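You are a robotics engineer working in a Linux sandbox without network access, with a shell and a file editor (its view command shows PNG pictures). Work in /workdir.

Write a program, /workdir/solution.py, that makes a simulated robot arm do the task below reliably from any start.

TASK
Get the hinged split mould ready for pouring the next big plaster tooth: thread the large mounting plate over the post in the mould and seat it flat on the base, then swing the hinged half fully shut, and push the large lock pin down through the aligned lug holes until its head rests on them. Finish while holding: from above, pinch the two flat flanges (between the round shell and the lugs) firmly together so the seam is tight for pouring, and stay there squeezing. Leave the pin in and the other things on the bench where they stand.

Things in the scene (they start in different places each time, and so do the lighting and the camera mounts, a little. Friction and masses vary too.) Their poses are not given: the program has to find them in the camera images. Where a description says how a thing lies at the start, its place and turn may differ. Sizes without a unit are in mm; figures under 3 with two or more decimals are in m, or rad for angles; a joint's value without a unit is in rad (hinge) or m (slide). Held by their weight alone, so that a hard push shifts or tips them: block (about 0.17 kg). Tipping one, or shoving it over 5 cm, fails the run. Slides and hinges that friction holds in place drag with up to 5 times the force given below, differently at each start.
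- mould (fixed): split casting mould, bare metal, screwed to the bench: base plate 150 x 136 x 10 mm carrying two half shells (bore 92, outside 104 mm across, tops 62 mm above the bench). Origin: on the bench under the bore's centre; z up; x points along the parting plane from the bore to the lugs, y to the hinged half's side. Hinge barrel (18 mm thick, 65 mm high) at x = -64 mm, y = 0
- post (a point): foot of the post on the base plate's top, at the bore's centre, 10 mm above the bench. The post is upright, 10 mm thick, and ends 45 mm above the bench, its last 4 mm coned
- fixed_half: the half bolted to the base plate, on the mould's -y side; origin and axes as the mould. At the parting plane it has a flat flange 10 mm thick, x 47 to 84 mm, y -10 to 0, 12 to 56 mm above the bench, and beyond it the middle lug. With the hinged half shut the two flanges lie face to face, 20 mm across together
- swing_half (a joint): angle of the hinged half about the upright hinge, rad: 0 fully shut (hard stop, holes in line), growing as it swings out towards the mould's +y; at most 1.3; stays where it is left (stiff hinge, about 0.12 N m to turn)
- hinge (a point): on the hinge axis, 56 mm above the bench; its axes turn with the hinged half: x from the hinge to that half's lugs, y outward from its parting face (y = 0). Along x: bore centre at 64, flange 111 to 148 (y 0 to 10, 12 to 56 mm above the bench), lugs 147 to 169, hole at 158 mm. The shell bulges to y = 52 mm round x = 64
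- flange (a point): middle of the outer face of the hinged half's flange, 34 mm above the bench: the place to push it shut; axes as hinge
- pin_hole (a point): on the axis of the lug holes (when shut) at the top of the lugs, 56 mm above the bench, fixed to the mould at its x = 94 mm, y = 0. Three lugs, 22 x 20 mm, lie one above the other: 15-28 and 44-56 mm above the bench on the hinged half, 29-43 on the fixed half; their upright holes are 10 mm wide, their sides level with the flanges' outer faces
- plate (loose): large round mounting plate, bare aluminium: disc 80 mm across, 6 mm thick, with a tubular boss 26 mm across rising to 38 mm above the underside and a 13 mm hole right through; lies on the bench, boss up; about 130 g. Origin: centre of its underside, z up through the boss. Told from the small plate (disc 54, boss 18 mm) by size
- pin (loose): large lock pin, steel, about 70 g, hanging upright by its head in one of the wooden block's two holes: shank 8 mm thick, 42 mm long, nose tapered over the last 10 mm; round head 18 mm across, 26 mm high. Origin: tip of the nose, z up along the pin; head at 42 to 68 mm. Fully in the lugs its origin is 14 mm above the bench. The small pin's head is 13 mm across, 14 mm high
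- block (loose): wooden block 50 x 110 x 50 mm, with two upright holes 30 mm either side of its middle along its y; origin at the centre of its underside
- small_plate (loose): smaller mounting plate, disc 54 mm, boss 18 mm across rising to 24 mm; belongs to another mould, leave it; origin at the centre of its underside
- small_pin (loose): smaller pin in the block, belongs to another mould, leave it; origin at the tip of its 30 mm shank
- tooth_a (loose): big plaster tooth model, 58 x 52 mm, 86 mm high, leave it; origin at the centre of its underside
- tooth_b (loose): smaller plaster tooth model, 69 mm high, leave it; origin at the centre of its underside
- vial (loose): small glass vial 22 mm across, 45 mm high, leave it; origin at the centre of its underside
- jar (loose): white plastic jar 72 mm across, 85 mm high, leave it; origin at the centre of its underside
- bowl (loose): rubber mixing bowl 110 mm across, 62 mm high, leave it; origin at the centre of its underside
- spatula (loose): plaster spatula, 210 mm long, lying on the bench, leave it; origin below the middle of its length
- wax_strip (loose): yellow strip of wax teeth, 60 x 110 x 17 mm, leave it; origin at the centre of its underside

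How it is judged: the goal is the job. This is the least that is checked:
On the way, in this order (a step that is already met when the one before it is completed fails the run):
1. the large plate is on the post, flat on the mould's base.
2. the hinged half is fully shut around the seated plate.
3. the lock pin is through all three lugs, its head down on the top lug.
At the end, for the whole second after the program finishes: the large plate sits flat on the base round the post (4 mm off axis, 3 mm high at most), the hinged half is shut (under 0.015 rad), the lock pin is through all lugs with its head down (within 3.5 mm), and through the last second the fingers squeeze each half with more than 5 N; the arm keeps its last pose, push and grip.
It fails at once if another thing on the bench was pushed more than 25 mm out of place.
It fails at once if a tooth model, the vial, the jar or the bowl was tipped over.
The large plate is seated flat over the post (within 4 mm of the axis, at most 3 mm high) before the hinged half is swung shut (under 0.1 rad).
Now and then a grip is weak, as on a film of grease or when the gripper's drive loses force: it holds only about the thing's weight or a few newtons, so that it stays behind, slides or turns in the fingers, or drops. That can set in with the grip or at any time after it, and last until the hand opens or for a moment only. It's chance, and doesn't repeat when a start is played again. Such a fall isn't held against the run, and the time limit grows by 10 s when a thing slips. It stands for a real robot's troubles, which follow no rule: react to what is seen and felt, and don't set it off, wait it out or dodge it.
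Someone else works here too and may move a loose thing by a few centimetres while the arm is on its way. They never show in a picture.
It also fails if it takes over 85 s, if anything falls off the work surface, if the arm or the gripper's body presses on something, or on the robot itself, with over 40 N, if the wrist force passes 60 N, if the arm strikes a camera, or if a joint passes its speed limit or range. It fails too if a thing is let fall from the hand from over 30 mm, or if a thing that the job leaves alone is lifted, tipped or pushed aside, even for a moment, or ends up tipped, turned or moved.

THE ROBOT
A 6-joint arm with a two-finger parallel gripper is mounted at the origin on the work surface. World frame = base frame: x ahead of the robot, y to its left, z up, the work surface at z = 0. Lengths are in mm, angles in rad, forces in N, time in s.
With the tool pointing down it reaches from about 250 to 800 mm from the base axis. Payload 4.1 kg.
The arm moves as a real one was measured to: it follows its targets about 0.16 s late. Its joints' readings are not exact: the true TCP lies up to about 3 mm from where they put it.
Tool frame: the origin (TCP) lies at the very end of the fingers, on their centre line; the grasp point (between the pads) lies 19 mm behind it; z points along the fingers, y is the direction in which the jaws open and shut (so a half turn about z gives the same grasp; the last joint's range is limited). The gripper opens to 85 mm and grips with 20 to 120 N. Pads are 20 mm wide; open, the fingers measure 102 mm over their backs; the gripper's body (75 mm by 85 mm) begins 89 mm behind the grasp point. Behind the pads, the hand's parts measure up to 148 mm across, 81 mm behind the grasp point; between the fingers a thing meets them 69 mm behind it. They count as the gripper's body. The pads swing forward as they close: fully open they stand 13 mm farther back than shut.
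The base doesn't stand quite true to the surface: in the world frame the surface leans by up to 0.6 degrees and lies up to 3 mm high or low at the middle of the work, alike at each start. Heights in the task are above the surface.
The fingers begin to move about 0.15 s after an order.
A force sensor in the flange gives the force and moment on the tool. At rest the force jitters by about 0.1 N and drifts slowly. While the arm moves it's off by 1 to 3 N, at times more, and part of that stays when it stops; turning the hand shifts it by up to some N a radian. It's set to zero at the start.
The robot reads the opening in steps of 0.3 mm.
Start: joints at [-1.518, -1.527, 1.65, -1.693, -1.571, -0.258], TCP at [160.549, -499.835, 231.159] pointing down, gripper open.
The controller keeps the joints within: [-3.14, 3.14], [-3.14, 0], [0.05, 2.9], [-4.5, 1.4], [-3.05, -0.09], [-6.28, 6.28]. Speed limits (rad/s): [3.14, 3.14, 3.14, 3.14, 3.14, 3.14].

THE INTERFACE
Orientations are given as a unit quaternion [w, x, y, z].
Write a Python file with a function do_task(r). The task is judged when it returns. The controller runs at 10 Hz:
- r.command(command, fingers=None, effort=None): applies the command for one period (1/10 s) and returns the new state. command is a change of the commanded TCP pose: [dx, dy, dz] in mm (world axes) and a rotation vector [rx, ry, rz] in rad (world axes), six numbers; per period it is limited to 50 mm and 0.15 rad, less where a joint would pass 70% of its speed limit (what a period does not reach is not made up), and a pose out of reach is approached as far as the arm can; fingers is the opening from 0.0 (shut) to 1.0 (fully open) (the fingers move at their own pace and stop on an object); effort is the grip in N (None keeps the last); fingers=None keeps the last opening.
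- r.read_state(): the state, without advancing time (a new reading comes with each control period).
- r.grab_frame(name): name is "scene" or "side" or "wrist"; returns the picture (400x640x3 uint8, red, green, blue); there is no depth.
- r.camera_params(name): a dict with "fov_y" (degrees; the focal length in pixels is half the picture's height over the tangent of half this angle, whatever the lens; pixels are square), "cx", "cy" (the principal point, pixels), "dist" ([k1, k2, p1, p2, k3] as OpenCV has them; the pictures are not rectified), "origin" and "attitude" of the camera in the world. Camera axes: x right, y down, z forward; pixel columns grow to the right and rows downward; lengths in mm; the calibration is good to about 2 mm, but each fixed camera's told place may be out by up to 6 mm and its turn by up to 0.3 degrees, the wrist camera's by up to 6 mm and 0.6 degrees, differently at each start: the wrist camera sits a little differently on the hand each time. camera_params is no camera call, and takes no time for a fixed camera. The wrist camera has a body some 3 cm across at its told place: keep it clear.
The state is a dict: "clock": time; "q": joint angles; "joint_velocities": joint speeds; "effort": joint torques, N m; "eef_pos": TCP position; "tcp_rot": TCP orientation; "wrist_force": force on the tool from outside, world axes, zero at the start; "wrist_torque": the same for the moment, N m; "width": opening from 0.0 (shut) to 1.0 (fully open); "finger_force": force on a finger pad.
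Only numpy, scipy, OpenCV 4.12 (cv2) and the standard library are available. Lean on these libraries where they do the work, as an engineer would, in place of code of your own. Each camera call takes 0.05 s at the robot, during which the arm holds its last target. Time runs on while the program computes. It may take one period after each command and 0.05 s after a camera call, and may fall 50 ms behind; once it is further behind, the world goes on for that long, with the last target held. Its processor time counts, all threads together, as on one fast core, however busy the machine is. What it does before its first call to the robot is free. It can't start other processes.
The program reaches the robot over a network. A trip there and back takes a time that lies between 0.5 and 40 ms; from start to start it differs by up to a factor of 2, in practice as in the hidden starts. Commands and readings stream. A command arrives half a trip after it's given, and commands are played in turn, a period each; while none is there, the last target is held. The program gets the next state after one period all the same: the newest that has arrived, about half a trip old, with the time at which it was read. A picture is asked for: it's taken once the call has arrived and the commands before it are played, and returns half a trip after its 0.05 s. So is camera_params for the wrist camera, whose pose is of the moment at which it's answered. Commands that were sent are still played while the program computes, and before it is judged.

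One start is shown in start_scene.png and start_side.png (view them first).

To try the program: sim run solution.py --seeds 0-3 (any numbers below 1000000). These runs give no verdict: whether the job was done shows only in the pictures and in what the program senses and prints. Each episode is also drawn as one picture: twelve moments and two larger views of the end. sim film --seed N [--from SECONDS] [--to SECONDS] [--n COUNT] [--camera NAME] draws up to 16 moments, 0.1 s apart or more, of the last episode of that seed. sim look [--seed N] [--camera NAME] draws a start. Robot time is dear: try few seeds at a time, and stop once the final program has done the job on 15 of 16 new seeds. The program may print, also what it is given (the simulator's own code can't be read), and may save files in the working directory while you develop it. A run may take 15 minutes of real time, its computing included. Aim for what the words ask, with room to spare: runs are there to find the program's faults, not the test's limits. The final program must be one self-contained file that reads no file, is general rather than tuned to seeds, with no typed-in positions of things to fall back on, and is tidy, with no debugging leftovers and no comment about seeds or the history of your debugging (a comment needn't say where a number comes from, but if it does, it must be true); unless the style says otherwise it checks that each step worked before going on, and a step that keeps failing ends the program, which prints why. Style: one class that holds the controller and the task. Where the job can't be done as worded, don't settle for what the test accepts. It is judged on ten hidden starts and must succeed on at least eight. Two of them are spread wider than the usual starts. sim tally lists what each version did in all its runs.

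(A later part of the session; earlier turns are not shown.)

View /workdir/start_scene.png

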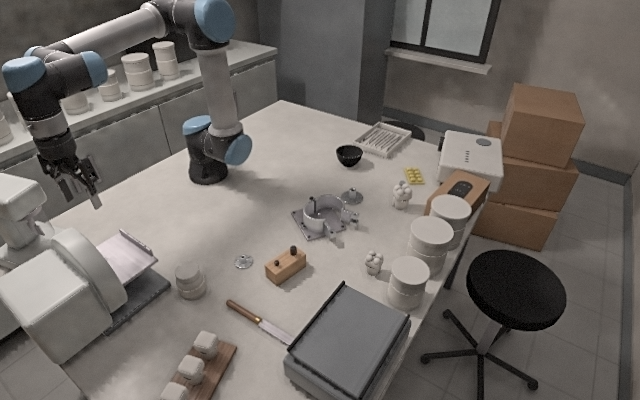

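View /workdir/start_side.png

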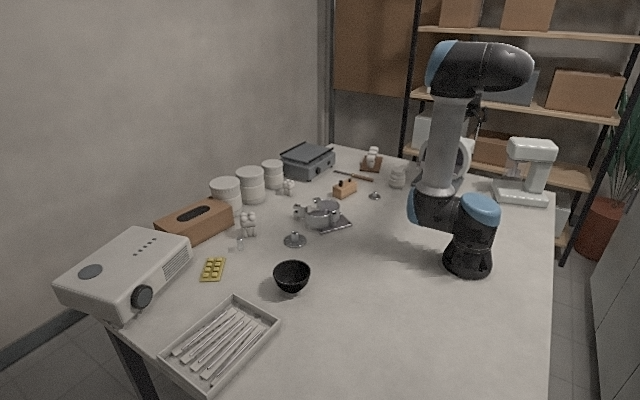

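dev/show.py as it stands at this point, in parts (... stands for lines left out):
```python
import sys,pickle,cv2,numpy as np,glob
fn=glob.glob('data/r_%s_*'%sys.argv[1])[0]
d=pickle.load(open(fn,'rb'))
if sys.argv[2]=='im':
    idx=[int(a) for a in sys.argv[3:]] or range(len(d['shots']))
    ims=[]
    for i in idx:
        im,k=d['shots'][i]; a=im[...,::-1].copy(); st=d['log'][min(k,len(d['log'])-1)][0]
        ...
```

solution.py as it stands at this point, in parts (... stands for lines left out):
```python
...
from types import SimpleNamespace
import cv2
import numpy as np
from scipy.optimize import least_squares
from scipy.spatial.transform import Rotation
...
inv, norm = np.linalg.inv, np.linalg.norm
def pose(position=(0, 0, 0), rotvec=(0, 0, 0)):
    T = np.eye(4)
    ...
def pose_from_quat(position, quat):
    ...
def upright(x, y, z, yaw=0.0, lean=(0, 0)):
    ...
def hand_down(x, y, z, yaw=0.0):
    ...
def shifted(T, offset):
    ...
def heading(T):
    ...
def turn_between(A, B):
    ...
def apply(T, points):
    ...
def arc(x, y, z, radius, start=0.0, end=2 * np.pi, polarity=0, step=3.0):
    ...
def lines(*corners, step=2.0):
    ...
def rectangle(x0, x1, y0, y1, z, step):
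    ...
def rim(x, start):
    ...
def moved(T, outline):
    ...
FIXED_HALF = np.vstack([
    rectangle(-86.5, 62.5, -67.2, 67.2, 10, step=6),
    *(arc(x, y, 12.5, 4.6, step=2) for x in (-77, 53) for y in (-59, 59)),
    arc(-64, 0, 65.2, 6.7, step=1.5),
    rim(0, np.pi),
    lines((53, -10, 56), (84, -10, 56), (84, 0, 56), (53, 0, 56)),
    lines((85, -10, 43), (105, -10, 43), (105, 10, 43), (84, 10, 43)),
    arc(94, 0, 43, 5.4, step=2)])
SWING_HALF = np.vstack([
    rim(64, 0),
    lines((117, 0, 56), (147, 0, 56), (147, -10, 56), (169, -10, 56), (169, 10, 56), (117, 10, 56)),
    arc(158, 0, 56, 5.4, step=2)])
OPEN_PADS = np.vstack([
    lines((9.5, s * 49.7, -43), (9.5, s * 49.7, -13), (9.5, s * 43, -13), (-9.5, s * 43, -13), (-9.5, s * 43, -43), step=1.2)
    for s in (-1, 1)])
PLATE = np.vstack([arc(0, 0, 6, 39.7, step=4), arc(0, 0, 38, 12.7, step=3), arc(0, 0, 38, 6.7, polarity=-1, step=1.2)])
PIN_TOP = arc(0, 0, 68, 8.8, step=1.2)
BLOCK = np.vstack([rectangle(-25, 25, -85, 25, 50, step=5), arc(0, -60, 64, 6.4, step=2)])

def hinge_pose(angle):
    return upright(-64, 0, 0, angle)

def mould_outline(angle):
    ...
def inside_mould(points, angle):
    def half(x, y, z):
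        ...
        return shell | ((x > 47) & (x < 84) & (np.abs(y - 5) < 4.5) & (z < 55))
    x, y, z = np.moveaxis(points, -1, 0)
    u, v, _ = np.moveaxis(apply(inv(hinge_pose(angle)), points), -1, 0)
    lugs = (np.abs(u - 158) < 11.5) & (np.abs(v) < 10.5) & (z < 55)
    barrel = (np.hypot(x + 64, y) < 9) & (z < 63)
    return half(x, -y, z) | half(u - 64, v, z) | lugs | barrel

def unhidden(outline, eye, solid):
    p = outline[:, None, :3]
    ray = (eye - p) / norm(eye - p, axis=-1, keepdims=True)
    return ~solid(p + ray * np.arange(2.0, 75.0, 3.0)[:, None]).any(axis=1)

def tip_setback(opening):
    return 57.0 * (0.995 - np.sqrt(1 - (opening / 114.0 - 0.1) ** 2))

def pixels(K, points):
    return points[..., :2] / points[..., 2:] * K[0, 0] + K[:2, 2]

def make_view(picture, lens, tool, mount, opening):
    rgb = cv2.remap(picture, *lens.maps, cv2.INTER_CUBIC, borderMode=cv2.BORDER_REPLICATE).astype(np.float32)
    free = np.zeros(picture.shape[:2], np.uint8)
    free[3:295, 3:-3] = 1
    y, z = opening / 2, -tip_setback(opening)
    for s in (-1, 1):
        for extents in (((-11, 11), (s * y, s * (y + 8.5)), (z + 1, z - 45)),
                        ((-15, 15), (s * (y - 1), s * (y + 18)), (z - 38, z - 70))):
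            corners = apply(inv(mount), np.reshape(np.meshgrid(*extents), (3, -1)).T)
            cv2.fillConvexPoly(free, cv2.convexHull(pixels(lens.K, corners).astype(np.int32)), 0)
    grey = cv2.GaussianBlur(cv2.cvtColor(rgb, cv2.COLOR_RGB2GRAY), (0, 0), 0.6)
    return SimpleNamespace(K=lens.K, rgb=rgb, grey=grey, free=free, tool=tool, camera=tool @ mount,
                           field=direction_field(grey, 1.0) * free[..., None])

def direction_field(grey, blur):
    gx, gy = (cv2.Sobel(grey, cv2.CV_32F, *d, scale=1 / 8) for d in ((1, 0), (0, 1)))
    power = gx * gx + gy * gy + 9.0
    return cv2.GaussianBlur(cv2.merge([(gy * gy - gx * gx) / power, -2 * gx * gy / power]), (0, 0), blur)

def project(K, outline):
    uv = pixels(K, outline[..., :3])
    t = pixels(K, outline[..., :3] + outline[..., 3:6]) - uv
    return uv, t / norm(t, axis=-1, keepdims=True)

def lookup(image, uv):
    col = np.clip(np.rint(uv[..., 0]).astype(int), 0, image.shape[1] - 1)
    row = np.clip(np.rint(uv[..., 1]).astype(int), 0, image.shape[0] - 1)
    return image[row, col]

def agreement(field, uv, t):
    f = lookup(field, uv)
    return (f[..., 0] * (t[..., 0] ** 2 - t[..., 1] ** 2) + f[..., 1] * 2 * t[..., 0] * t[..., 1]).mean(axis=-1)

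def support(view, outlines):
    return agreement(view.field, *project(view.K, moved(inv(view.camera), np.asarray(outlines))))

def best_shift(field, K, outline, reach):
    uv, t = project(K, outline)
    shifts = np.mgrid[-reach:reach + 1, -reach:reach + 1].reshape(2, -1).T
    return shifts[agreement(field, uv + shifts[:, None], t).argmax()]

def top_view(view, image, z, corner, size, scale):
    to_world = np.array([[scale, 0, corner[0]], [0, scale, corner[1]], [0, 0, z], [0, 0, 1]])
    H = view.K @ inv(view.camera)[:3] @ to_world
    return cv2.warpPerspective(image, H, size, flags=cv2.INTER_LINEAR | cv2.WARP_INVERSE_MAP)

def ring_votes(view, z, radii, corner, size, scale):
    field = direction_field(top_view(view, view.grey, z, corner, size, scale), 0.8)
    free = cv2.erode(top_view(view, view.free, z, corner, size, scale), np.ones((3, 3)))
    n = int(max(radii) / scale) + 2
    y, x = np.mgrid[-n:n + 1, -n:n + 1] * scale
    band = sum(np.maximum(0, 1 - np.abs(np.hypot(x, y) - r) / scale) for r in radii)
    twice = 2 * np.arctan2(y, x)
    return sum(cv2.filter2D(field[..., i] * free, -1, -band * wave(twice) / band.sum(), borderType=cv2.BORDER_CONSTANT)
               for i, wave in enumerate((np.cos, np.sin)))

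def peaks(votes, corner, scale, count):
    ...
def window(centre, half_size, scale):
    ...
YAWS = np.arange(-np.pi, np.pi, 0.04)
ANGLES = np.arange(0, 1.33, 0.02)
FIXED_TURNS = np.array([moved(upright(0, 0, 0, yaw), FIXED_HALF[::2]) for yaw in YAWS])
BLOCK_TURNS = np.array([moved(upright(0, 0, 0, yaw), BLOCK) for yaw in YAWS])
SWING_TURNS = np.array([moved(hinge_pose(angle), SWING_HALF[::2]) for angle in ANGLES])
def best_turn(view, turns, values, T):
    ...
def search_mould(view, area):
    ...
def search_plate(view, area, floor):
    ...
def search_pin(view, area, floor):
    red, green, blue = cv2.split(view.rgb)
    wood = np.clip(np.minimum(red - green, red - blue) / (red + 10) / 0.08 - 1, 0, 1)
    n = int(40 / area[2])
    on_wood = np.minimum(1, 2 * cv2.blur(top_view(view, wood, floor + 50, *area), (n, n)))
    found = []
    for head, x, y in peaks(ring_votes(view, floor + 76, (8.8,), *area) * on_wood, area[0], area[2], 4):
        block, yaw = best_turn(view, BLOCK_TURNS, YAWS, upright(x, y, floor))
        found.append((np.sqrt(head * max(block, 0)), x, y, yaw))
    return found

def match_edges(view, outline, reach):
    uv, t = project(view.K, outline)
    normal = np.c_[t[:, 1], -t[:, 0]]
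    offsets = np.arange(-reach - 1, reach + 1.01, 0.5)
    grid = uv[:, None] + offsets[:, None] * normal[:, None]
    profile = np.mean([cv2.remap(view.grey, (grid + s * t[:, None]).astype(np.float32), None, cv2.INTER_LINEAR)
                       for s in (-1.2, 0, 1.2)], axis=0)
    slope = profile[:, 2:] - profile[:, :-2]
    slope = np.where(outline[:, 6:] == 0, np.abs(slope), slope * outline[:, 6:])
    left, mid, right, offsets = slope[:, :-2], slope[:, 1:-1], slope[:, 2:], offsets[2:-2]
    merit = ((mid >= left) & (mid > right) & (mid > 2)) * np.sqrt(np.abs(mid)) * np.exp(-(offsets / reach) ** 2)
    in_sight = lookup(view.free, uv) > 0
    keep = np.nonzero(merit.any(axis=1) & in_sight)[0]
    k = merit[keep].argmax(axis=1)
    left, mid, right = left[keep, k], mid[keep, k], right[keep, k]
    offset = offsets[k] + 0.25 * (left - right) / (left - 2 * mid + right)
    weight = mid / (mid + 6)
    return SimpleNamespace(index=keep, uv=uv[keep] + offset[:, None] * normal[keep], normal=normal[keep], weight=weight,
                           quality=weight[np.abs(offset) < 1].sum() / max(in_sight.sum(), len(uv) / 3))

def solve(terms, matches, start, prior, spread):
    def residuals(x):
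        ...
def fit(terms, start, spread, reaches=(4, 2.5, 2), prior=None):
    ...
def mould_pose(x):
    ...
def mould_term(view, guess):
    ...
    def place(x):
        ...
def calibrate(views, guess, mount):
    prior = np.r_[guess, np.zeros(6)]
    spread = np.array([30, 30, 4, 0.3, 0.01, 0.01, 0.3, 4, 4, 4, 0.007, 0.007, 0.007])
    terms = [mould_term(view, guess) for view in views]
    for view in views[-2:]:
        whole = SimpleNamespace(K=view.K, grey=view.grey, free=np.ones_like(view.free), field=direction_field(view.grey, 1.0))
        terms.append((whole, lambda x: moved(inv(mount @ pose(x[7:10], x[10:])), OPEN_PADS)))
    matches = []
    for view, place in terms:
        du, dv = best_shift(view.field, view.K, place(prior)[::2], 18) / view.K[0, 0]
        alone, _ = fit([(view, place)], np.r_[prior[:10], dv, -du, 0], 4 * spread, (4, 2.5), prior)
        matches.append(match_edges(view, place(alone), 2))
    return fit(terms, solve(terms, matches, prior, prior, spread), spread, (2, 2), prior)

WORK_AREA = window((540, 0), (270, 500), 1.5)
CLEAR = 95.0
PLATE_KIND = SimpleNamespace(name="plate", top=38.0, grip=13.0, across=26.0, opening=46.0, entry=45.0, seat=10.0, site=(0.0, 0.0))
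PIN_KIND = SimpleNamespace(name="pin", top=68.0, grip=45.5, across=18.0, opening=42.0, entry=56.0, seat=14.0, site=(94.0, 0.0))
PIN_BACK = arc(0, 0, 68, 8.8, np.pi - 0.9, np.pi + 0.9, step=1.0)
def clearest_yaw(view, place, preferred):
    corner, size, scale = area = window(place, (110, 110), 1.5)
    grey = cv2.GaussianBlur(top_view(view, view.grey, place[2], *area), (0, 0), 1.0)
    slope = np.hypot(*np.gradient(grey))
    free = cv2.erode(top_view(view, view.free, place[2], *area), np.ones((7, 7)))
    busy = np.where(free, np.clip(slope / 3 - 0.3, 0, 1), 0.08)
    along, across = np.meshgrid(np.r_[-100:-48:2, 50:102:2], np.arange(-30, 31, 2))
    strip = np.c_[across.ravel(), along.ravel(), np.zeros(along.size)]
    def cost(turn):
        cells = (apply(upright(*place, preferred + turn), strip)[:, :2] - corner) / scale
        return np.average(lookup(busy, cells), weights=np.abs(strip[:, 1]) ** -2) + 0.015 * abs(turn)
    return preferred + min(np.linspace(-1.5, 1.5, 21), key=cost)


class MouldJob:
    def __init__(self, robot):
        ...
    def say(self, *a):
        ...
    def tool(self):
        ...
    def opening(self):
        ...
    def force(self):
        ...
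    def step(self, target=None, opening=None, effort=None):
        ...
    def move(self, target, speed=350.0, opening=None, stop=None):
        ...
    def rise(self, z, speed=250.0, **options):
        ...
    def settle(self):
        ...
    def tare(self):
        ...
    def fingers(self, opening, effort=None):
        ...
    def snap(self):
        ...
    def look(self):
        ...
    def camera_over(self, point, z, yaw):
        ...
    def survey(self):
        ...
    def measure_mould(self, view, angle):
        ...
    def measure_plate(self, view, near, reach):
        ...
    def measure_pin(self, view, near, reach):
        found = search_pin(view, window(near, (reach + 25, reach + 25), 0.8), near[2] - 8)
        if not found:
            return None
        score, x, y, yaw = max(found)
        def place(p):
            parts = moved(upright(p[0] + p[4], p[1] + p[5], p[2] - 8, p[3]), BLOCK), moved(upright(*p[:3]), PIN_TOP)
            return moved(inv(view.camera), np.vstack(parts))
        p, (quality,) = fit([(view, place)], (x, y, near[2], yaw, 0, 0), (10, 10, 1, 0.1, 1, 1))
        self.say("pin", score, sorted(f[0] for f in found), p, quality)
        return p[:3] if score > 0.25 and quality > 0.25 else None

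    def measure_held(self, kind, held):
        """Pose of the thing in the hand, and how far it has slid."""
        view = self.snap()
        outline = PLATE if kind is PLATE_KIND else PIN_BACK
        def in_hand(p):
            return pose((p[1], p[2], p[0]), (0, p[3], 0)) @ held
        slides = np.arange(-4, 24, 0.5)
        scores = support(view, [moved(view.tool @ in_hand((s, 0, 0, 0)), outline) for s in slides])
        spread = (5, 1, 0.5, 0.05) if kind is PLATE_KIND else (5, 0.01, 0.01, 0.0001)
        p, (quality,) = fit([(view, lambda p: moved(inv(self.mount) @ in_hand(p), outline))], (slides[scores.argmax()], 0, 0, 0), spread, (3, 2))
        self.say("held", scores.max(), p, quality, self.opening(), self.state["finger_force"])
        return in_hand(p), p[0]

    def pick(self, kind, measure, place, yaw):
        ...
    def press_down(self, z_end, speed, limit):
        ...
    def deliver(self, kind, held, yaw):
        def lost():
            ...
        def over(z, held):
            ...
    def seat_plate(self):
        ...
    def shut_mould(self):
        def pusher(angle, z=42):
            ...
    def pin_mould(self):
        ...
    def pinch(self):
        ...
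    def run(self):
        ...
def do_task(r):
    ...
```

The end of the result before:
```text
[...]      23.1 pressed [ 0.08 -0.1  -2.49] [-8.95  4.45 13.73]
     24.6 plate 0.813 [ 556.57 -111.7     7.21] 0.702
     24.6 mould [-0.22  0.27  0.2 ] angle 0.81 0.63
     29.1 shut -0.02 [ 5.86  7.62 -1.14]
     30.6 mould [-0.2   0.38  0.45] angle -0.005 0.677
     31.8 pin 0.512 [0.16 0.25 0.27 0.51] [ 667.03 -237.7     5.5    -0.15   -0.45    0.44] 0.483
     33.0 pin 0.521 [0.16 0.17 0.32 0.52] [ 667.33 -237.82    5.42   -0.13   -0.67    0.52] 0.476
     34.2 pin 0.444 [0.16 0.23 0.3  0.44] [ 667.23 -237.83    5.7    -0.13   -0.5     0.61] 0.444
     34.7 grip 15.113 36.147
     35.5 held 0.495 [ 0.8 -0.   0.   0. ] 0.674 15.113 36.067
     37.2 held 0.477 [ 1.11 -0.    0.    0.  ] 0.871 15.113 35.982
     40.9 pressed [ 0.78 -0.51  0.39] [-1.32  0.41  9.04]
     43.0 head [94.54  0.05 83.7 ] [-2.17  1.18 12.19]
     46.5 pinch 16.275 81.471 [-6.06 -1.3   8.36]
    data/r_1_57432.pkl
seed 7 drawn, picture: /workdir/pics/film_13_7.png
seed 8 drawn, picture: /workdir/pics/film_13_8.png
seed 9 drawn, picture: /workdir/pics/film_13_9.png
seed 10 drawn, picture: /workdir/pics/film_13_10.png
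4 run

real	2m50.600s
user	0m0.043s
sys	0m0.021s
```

```bash
cd /workdir; python3 - <<'E'
import pickle,glob,numpy as np,cv2
def ld(k): return pickle.load(open(glob.glob('data/r_%d_*'%k)[0],'rb'))
rows=[]
for k,idx in ((2,(5,6,7,8,11,12)),(3,(5,6,7,8,12,13)),(4,(5,6,7,8,12,13)),(1,(5,6,7,8,12,13))):
    d=ld(k)
    ims=[cv2.resize(d['shots'][i][0][130:330,200:390,::-1] if i!=11 else d['shots'][i][0][30:230,220:410,::-1],None,fx=1.7,fy=1.7,interpolation=cv2.INTER_CUBIC) for i in idx]
    rows.append(np.hstack(ims))
cv2.imwrite('m.png',np.vstack(rows))
E
```

View /workdir/m.png

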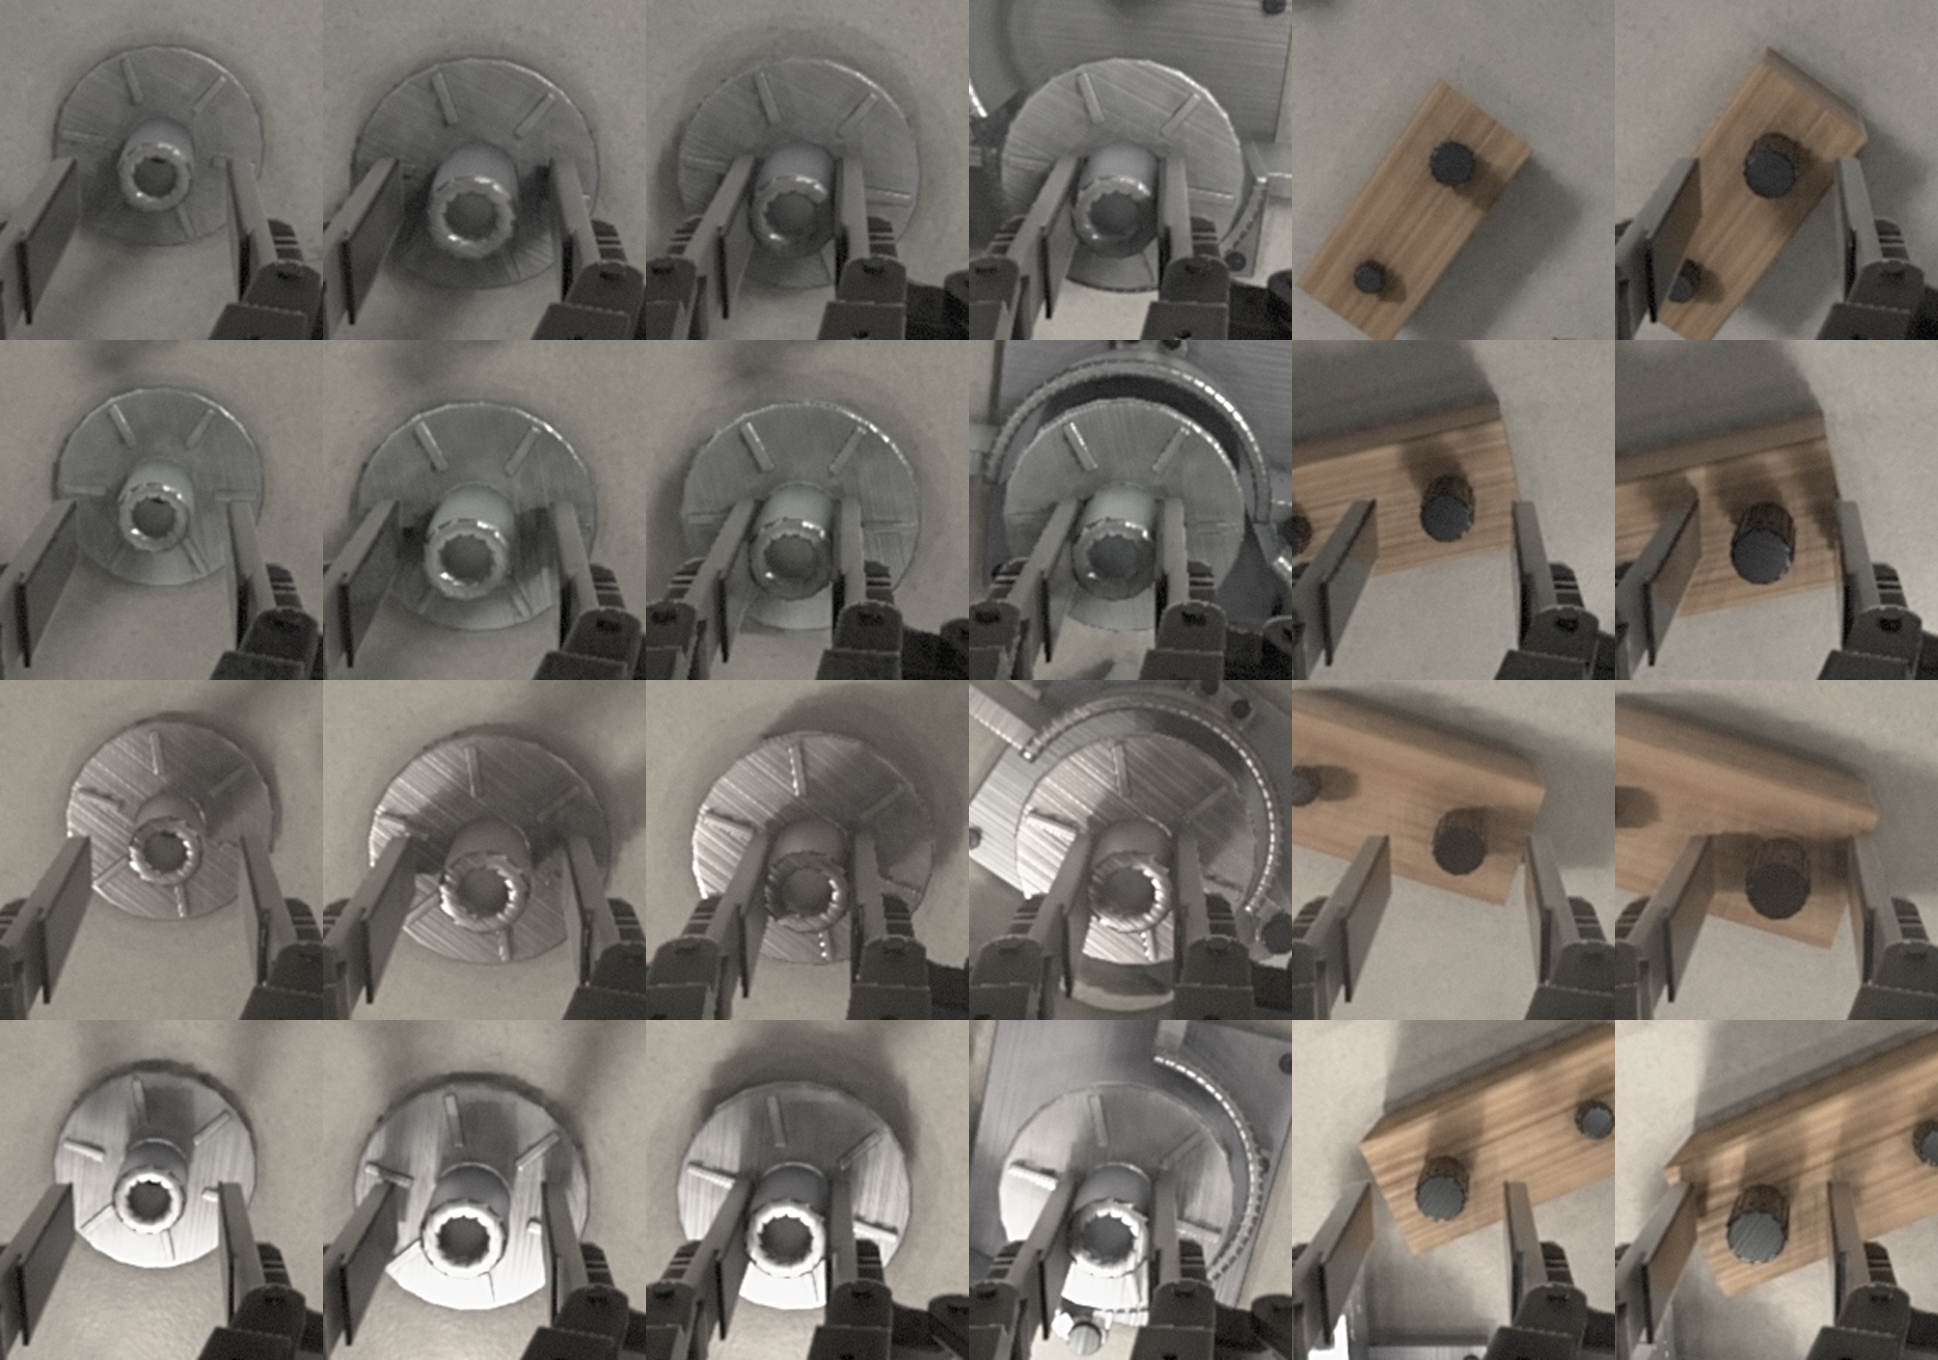

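```bash
cd /workdir; python3 - <<'E'
s=open('dev/head.py').read()
def rep(a,b):
    global s
    assert a in s,a
    s=s.replace(a,b)
i=s.index('def make_view');j=s.index('def project')
s=s[:i]+'''def hand_mask(K, mount, opening):
    def box(half_x, ys, zs):
        return np.reshape(np.meshgrid((-half_x, half_x), ys, zs), (3, -1)).T
    y, z = opening / 2, -tip_setback(opening)
    pad = box(10.5, (y, y + 8), (z + 0.5, z - 45))
    links = np.vstack([box(14, (y, y + 33), (z - 42, z - 58)), box(20, (6, 76), (-100, -110))])
    palm = box(38, (-45, 45), (-106, -130))
    free = np.zeros(PICTURE_SIZE[::-1], np.uint8)
    free[3:-3, 3:-3] = 1
    for corners in (pad, pad * (1, -1, 1), links, links * (1, -1, 1), palm):
        cv2.fillConvexPoly(free, cv2.convexHull(pixels(K, apply(inv(mount), corners)).astype(np.int32)), 0)
    return free

PICTURE_SIZE = (640, 400)

def make_view(picture, lens, tool, mount, opening):
    rgb = cv2.remap(picture, *lens.maps, cv2.INTER_CUBIC, borderMode=cv2.BORDER_REPLICATE).astype(np.float32)
    image = cv2.GaussianBlur(cv2.transform(rgb, np.array([[0.3, 0.5, 0.2], [0.7, 0, -0.7]])), (0, 0), 0.6)
    return SimpleNamespace(K=lens.K, rgb=rgb, image=image, field=direction_field(image, 1.0),
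                           free=hand_mask(lens.K, mount, opening), tool=tool, camera=tool @ mount)

def direction_field(image, blur):
    gx, gy = (cv2.Sobel(image, cv2.CV_32F, *d, scale=1 / 8) for d in ((1, 0), (0, 1)))
    xx, yy, xy = (cv2.transform(product, np.ones((1, 2))) for product in (gx * gx, gy * gy, gx * gy))
    power = xx + yy + 9.0
    return cv2.GaussianBlur(cv2.merge([(yy - xx) / power, -2 * xy / power]), (0, 0), blur)

'''+s[j:]
i=s.index('def agreement');j=s.index('def top_view')
s=s[:i]+'''def agreement(view, uv, t):
    f, free = lookup(view.field, uv), lookup(view.free, uv)
    along = f[..., 0] * (t[..., 0] ** 2 - t[..., 1] ** 2) + f[..., 1] * 2 * t[..., 0] * t[..., 1]
    return (along * free).sum(axis=-1) / np.maximum(free.sum(axis=-1), 0.7 * free.shape[-1])

def support(view, outlines):
    return agreement(view, *project(view.K, moved(inv(view.camera), np.asarray(outlines))))

def best_shift(view, outline, reach):
    uv, t = project(view.K, outline)
    shifts = np.mgrid[-reach:reach + 1, -reach:reach + 1].reshape(2, -1).T
    return shifts[agreement(view, uv + shifts[:, None], t).argmax()]

'''+s[j:]
rep('direction_field(top_view(view, view.grey, z','direction_field(top_view(view, view.image, z')
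rep('cv2.remap(view.grey,','cv2.remap(view.image,')
rep('np.abs(slope), slope * outline[:, 6:])','norm(slope, axis=-1), slope[..., 0] * outline[:, 6:])')
rep('whole = SimpleNamespace(K=view.K, grey=view.grey, free=np.ones_like(view.free), field=direction_field(view.grey, 1.0))','whole = SimpleNamespace(**{**vars(view), "free": np.ones_like(view.free)})')
rep('best_shift(view.field, view.K, ','best_shift(view, ')
rep('''    for head, x, y in peaks(ring_votes(view, floor + 76, (8.8,), *area) * on_wood, area[0], area[2], 4):''','''    ends = ring_votes(view, floor + 76, (8.8,), *area) + ring_votes(view, floor + 50, (9,), *area)
    for head, x, y in peaks(ends / 2 * on_wood, area[0], area[2], 4):''')
rep('PIN_TOP = arc(0, 0, 68, 8.8, step=1.2)','PIN_HEAD = np.vstack([arc(0, 0, 68, 8.8, step=1.2), arc(0, 0, 42.5, 9, step=1.2)])')
rep('def unhidden','''def inside_pin_head(points):
    return (np.hypot(points[..., 0], points[..., 1]) < 8.9) & (points[..., 2] < 67.5)

def unhidden''')
s=s.replace('39.7','39.6')
open('dev/head.py','w').write(s)
s=open('dev/body.py').read()
rep('top_view(view, view.grey, place[2], *area)','top_view(view, view.image[..., 0], place[2], *area)')
rep('''        def place(p):
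            parts''','''        head = PIN_HEAD[unhidden(PIN_HEAD, view.camera[:3, 3] - (x, y, near[2]), inside_pin_head)]
        def place(p):
            parts''')
rep('upright(*p[:3]), PIN_TOP)','upright(*p[:3]), head)')
i=s.index('        def in_hand(p)');j=s.index('    def pick')
s=s[:i]+'''        def in_hand(p):
            return pose((0, 0, p[0] - 12), (0, p[1], 0)) @ shifted(held, (0, 0, 12))
        turns = np.arange(-0.4, 0.41, 0.05) if kind is PLATE_KIND else (0,)
        guesses = np.array([(slide, turn) for slide in np.arange(-10, 24.0) for turn in turns])
        scores = support(view, [moved(view.tool @ in_hand(p), outline) for p in guesses]) - 0.3 * np.abs(guesses[:, 1])
        p, (quality,) = fit([(view, lambda p: moved(inv(self.mount) @ in_hand(p), outline))], guesses[scores.argmax()], (3, 0.02 if kind is PLATE_KIND else 1e-4), (2, 2))
        self.say("held", scores.max(), p, quality, self.opening(), self.state["finger_force"])
        return in_hand(p), p[0]

'''+s[j:]
open('dev/body.py','w').write(s)
E
cat dev/head.py dev/body.py > solution.py
cat > dev/replay.py <<'E'
import sys,pickle,glob; sys.path.insert(0,'.')
from solution import *
import solution as S
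np.set_printoptions(suppress=True,linewidth=200,precision=2)
def load(k):
    d=pickle.load(open(glob.glob('data/r_%s_*'%k)[0],'rb'))
    class R:
        def read_state(s): return d['log'][0][0]
        def camera_params(s,n): return d['params']
    J=[c for c in vars(S).values() if isinstance(c,type) and c.__module__=='solution'][0]
    job=J(R()); job.mount=d['mount']; job.mould=d['mould']
    def view(i):
        im,k=d['shots'][i]; job.state=d['log'][min(k,len(d['log'])-1)][0]
        return make_view(im,job.lens,job.tool(),job.mount,job.opening()+0.07*job.state['finger_force'])
    return d,job,view
def draw(view, outline, im=None, s=2, col=(0,255,0)):
    if im is None: im = cv2.resize(view.rgb[..., ::-1].clip(0,255).astype(np.uint8), None, fx=s, fy=s, interpolation=cv2.INTER_CUBIC)
    for u in pixels(view.K, apply(np.linalg.inv(view.camera), outline[:, :3])):
        cv2.circle(im, tuple(int(v) for v in ((u + .5) * s - .5) * 16), 12, col, -1, cv2.LINE_AA, 4)
    return im
E
cat > dev/t4.py <<'E'
import sys; sys.path.insert(0,'dev')
from replay import *
import time
for k in (2,3,4,1):
    d,job,view=load(k); fl=job.mould[2,3]; print('run',k,fl)
    for i in (0,1):
        v=view(i); t=time.process_time()
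        print('  ',[np.sort([f[0] for f in fs])[::-1][:3] for fs in (search_mould(v,WORK_AREA),search_plate(v,WORK_AREA,fl),search_pin(v,WORK_AREA,fl))],round(time.process_time()-t,2))
    v=view(6); p=np.r_[v.tool[:2,3],fl]
    for i in (4,5,6): v=view(i); p=job.measure_plate(v,p,50)
    held=inv(v.tool)@upright(*p); held[1,3]=0
    for i in (7,8):
        job.snap=lambda:view(i); t=time.process_time(); job.measure_held(PLATE_KIND,held)
    print(time.process_time()-t)
    p=np.r_[view(12).tool[:2,3],fl+8]
    for i in (11,12,13): p=job.measure_pin(view(i),p,50)
ims=[]
for i in (0,3,6,7,12,8):
    v=view(i); a=v.rgb[...,::-1].clip(0,255).astype(np.uint8).copy(); cv2.drawContours(a,cv2.findContours(v.free,cv2.RETR_LIST,1)[0],-1,(0,255,0),1); ims.append(a)
cv2.imwrite('m.png',np.vstack([np.hstack(ims[:3]),np.hstack(ims[3:])]))
E
python3 dev/t4.py
```

View /workdir/m.png

```text
run 2 -2.0854349206132894
   [array([0.58, 0.19, 0.18]), array([0.32, 0.32, 0.29], dtype=float32), array([0.68, 0.56, 0.24])] 0.43
   [array([0.53, 0.31, 0.26]), array([0.54, 0.41, 0.36], dtype=float32), array([0.49, 0.34, 0.26])] 0.41
 12.0 plate 0.712 [ 366.7  -284.79   -3.36] 0.598
 14.6 plate 0.367 [ 366.2  -285.04   -3.71] 0.503
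Traceback (most recent call last):
  File "/workdir/dev/t4.py", line 10, in <module>
    for i in (4,5,6): v=view(i); p=job.measure_plate(v,p,50)
                                   ~~~~~~~~~~~~~~~~~^^^^^^^^
  File "/workdir/solution.py", line 413, in measure_plate
    found = search_plate(view, window(near, (reach + 45, reach + 45), 1.0), near[2])
                               ~~~~~~^^^^^^^^^^^^^^^^^^^^^^^^^^^^^^^^^^^^^
  File "/workdir/solution.py", line 184, in window
    return np.subtract(centre[:2], half_size), tuple(int(2 * h / scale) for h in half_size), scale
                       ~~~~~~^^^^
TypeError: 'NoneType' object is not subscriptable
```

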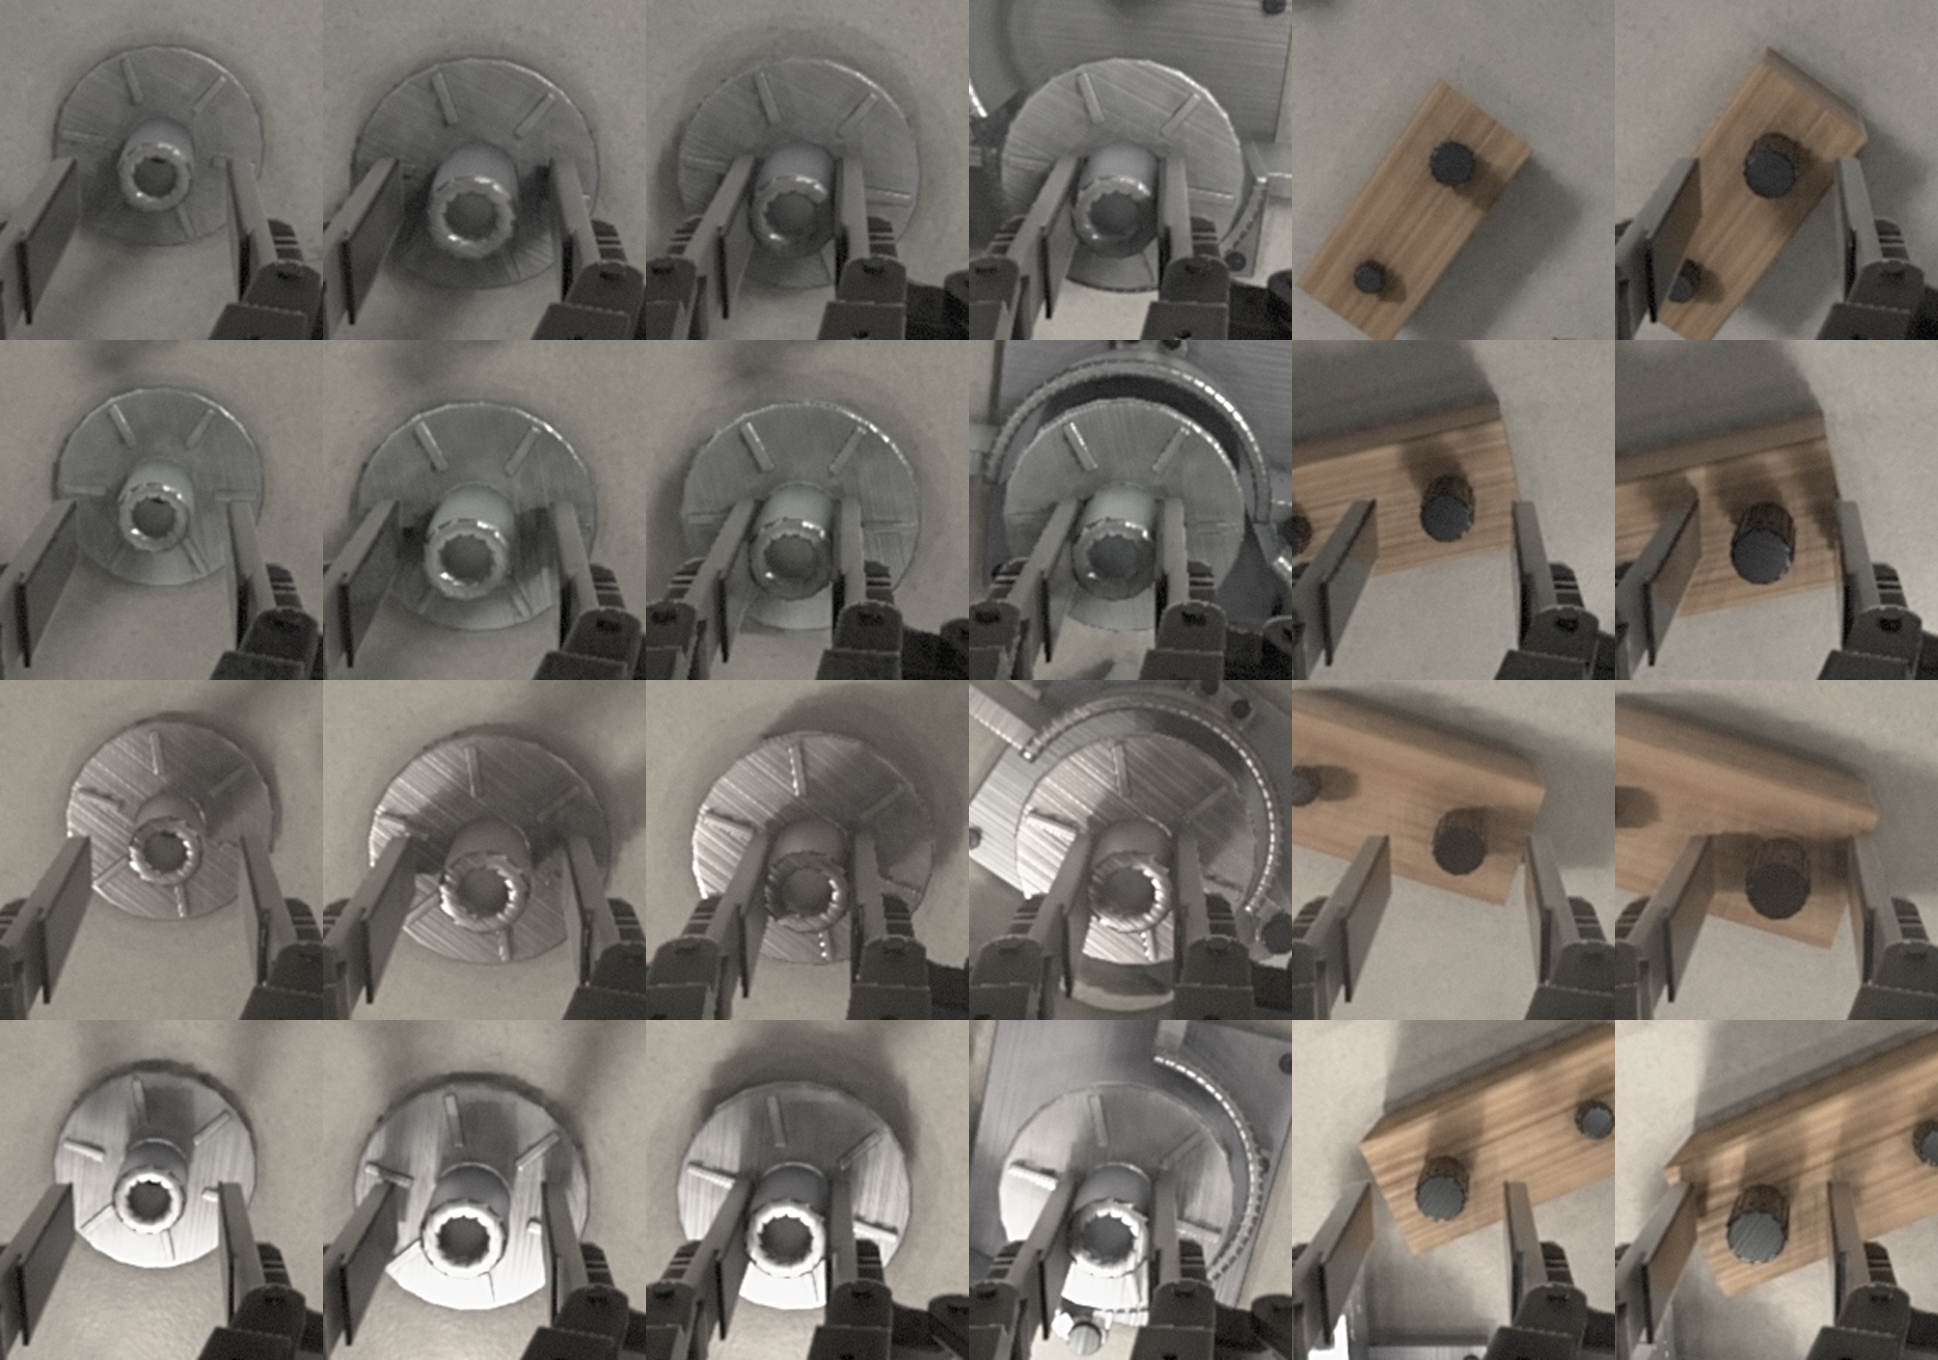

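```bash
cd /workdir; cat > dev/t5.py <<'E'
import sys; sys.path.insert(0,'dev')
from replay import *
d,job,view=load(2)
ims=[]
for i in (0,3,6,7,12,8):
    v=view(i); a=(255*(v.rgb[...,::-1].clip(0,255)/255)**.7).astype(np.uint8).copy(); cv2.drawContours(a,cv2.findContours(v.free,cv2.RETR_LIST,1)[0],-1,(0,255,0),1); ims.append(a)
cv2.imwrite('m.png',np.vstack([np.hstack(ims[:3]),np.hstack(ims[3:])]))
E
python3 dev/t5.py
```

View /workdir/m.png

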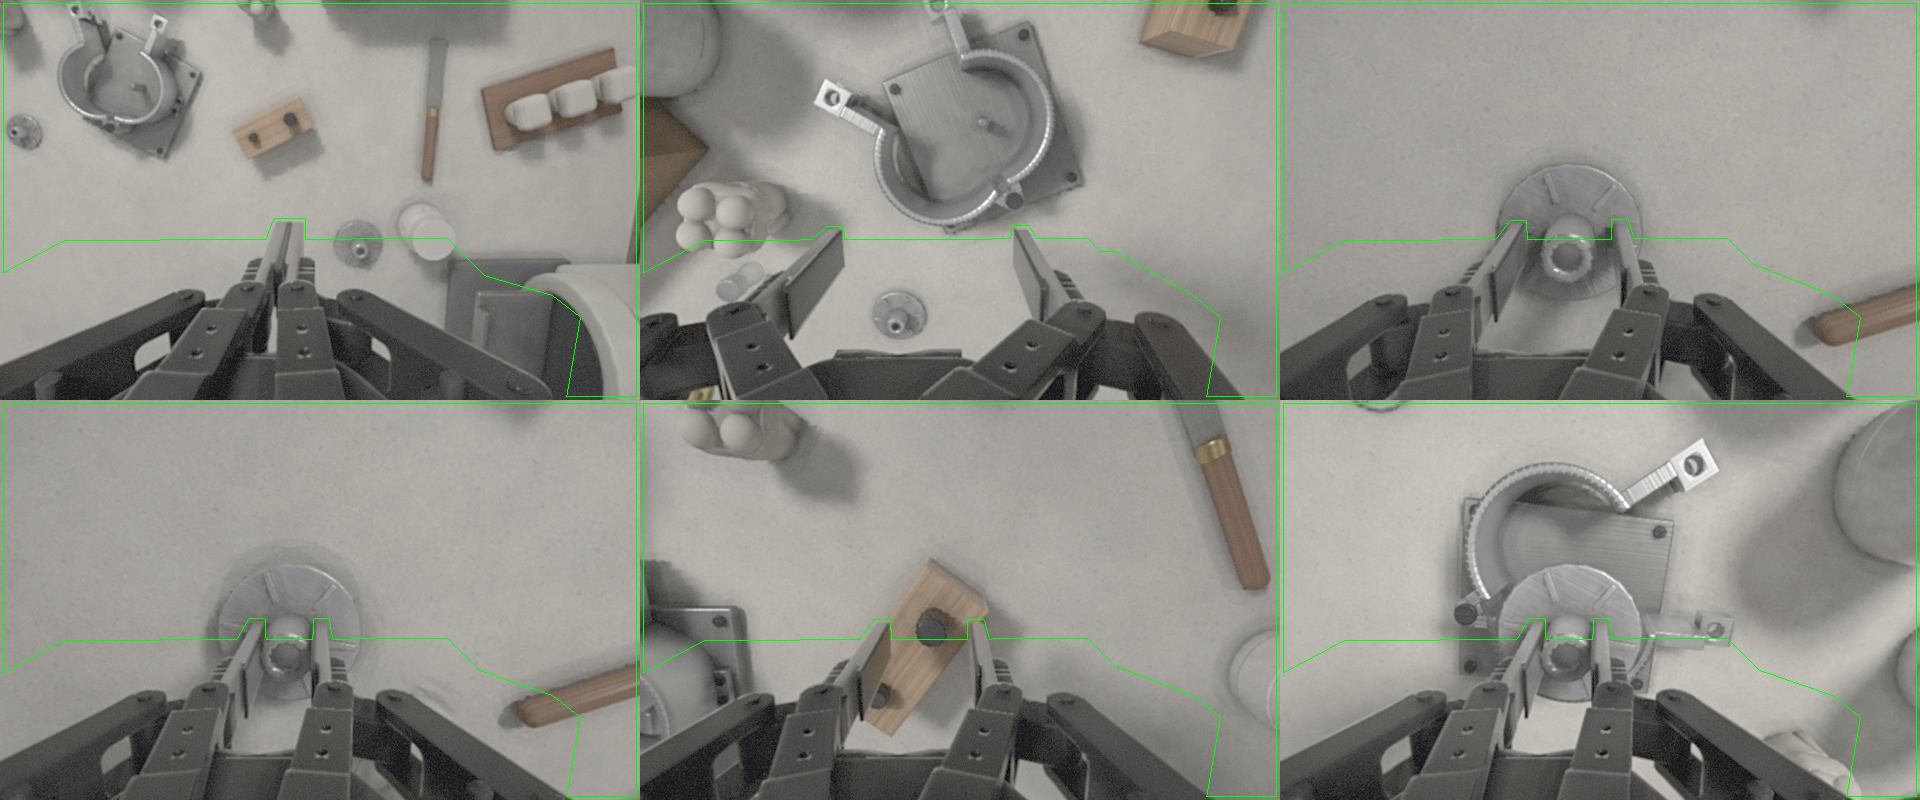

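```bash
cd /workdir; python3 - <<'E'
s=open('dev/head.py').read()
s=s.replace("links = np.vstack([box(14, (y, y + 33), (z - 42, z - 58)), box(20, (6, 76), (-100, -110))])","links = np.vstack([box(16, (y, y + 33), (z - 46, z - 58)), box(12, (10, 76), (-100, -110))])")
s=s.replace("palm = box(38, (-45, 45), (-106, -130))","palm = box(8, (-45, 45), (-100, -130))")
s=s.replace("pad = box(10.5, (y, y + 8), (z + 0.5, z - 45))","pad = np.vstack([box(10.5, (y, y + 8), z + 0.5), box(11, (y, y + 16), z - 45)])")
open('dev/head.py','w').write(s)
E
cat dev/head.py dev/body.py > solution.py; python3 dev/t4.py;  python3 dev/t5.py
```

View /workdir/m.png

```text
run 2 -2.0854349206132894
   [array([0.58, 0.19, 0.15]), array([0.32, 0.32, 0.29], dtype=float32), array([0.68, 0.56, 0.24])] 0.37
   [array([0.53, 0.33, 0.31]), array([0.54, 0.41, 0.36], dtype=float32), array([0.49, 0.34, 0.26])] 0.37
 12.0 plate 0.712 [ 366.7  -284.79   -3.36] 0.598
 14.6 plate 0.476 [ 366.24 -285.11   -3.14] 0.41
 15.8 plate 0.417 [ 366.05 -284.99   -2.75] 0.368
 17.1 held 0.362 [-0.  0.] 0.264 24.122 34.547
 20.9 held 0.564 [-0. -0.] 0.436 24.122 34.538
0.07938563100000007
 33.8 pin 0.649 [0.18 0.25 0.42 0.65] [ 576.12 -178.05    5.88   -2.69    0.3     0.52] 0.552
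 35.0 pin 0.448 [0.14 0.17 0.18 0.45] [ 576.12 -178.09    5.41   -2.69   -0.21    0.45] 0.422
 36.6 pin 0.65 [0.17 0.18 0.41 0.65] [ 576.1  -177.85    5.28   -2.69    0.3     0.51] 0.555
run 3 -1.9638860416911288
   [array([0.44, 0.38, 0.19]), array([0.67, 0.31, 0.3 ], dtype=float32), array([0.65, 0.55, 0.22])] 0.33
   [array([0.61, 0.21, 0.19]), array([0.56, 0.44, 0.38], dtype=float32), array([0.29, 0.28, 0.25])] 0.34
 10.7 plate 0.742 [547.27 207.07  -2.65] 0.592
 13.4 plate 0.514 [546.83 206.97  -2.34] 0.514
 14.7 plate 0.451 [546.69 207.16  -2.27] 0.455
 16.0 held 0.421 [ 0.91 -0.01] 0.355 23.541 36.736
 18.6 held 0.479 [ 0.61 -0.  ] 0.293 23.541 36.724
0.068162375
 33.7 pin 0.634 [0.15 0.17 0.31 0.63] [ 556.87 -294.48    4.82   -2.85   -1.35   -0.42] 0.499
 34.9 pin 0.468 [0.11 0.17 0.18 0.47] [ 556.   -294.33    3.33   -2.83   -0.71   -1.16] 0.503
 36.1 pin 0.424 [0.14 0.15 0.21 0.42] [ 555.02 -294.12    1.85   -2.83   -0.7    -0.82] 0.547
run 4 -1.5335860951626428
   [array([0.64, 0.22, 0.2 ]), array([0.35, 0.31, 0.3 ], dtype=float32), array([0.66, 0.6 , 0.16])] 0.37
   [array([0.55, 0.25, 0.16]), array([0.69, 0.42, 0.4 ], dtype=float32), array([0.59, 0.4 , 0.37])] 0.36
 11.1 plate 0.678 [ 365.87 -208.2    -1.69] 0.523
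 12.9 plate 0.512 [ 365.64 -207.76   -1.44] 0.556
 14.1 plate 0.455 [ 365.47 -207.79   -1.11] 0.507
 15.4 held 0.409 [ 0.32 -0.01] 0.425 23.251 35.247
 18.5 held 0.409 [ 1.06 -0.01] 0.408 23.251 35.246
0.07948432500000013
 33.4 pin 0.609 [0.14 0.22 0.41 0.61] [ 622.99 -217.01    5.85   -2.97   -0.65   -0.03] 0.531
 34.5 pin 0.519 [0.23 0.26 0.26 0.52] [ 623.05 -216.75    4.8    -2.96   -1.02   -0.01] 0.431
 35.8 pin 0.457 [0.14 0.22 0.23 0.46] [ 623.05 -216.6     5.26   -2.98   -0.91    0.1 ] 0.381
run 1 -2.252364096943123
   [array([0.43, 0.2 , 0.17]), array([0.41, 0.3 , 0.29], dtype=float32), array([0.67, 0.61, 0.2 ])] 0.42
   [array([0.52, 0.36, 0.25]), array([0.65, 0.43, 0.35], dtype=float32), array([0.36, 0.31, 0.26])] 0.38
 11.6 plate 0.744 [600.39 274.13  -3.12] 0.6
 13.1 plate 0.691 [599.88 274.23  -2.49] 0.479
 14.4 plate 0.623 [599.79 274.4   -3.  ] 0.35
 15.7 held 0.59 [ 0.14 -0.02] 0.401 23.251 36.916
 19.3 held 0.503 [-0. -0.] 0.386 23.251 36.909
0.0743850970000004
 31.8 pin 0.677 [0.15 0.27 0.41 0.68] [ 667.07 -237.74    5.59   -0.15   -0.48    0.47] 0.559
 33.0 pin 0.581 [0.23 0.34 0.37 0.58] [ 667.15 -237.65    5.36   -0.14   -0.52    0.34] 0.472
 34.2 pin 0.528 [0.16 0.18 0.28 0.53] [ 667.05 -237.74    5.6    -0.13   -0.33    0.5 ] 0.471
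```

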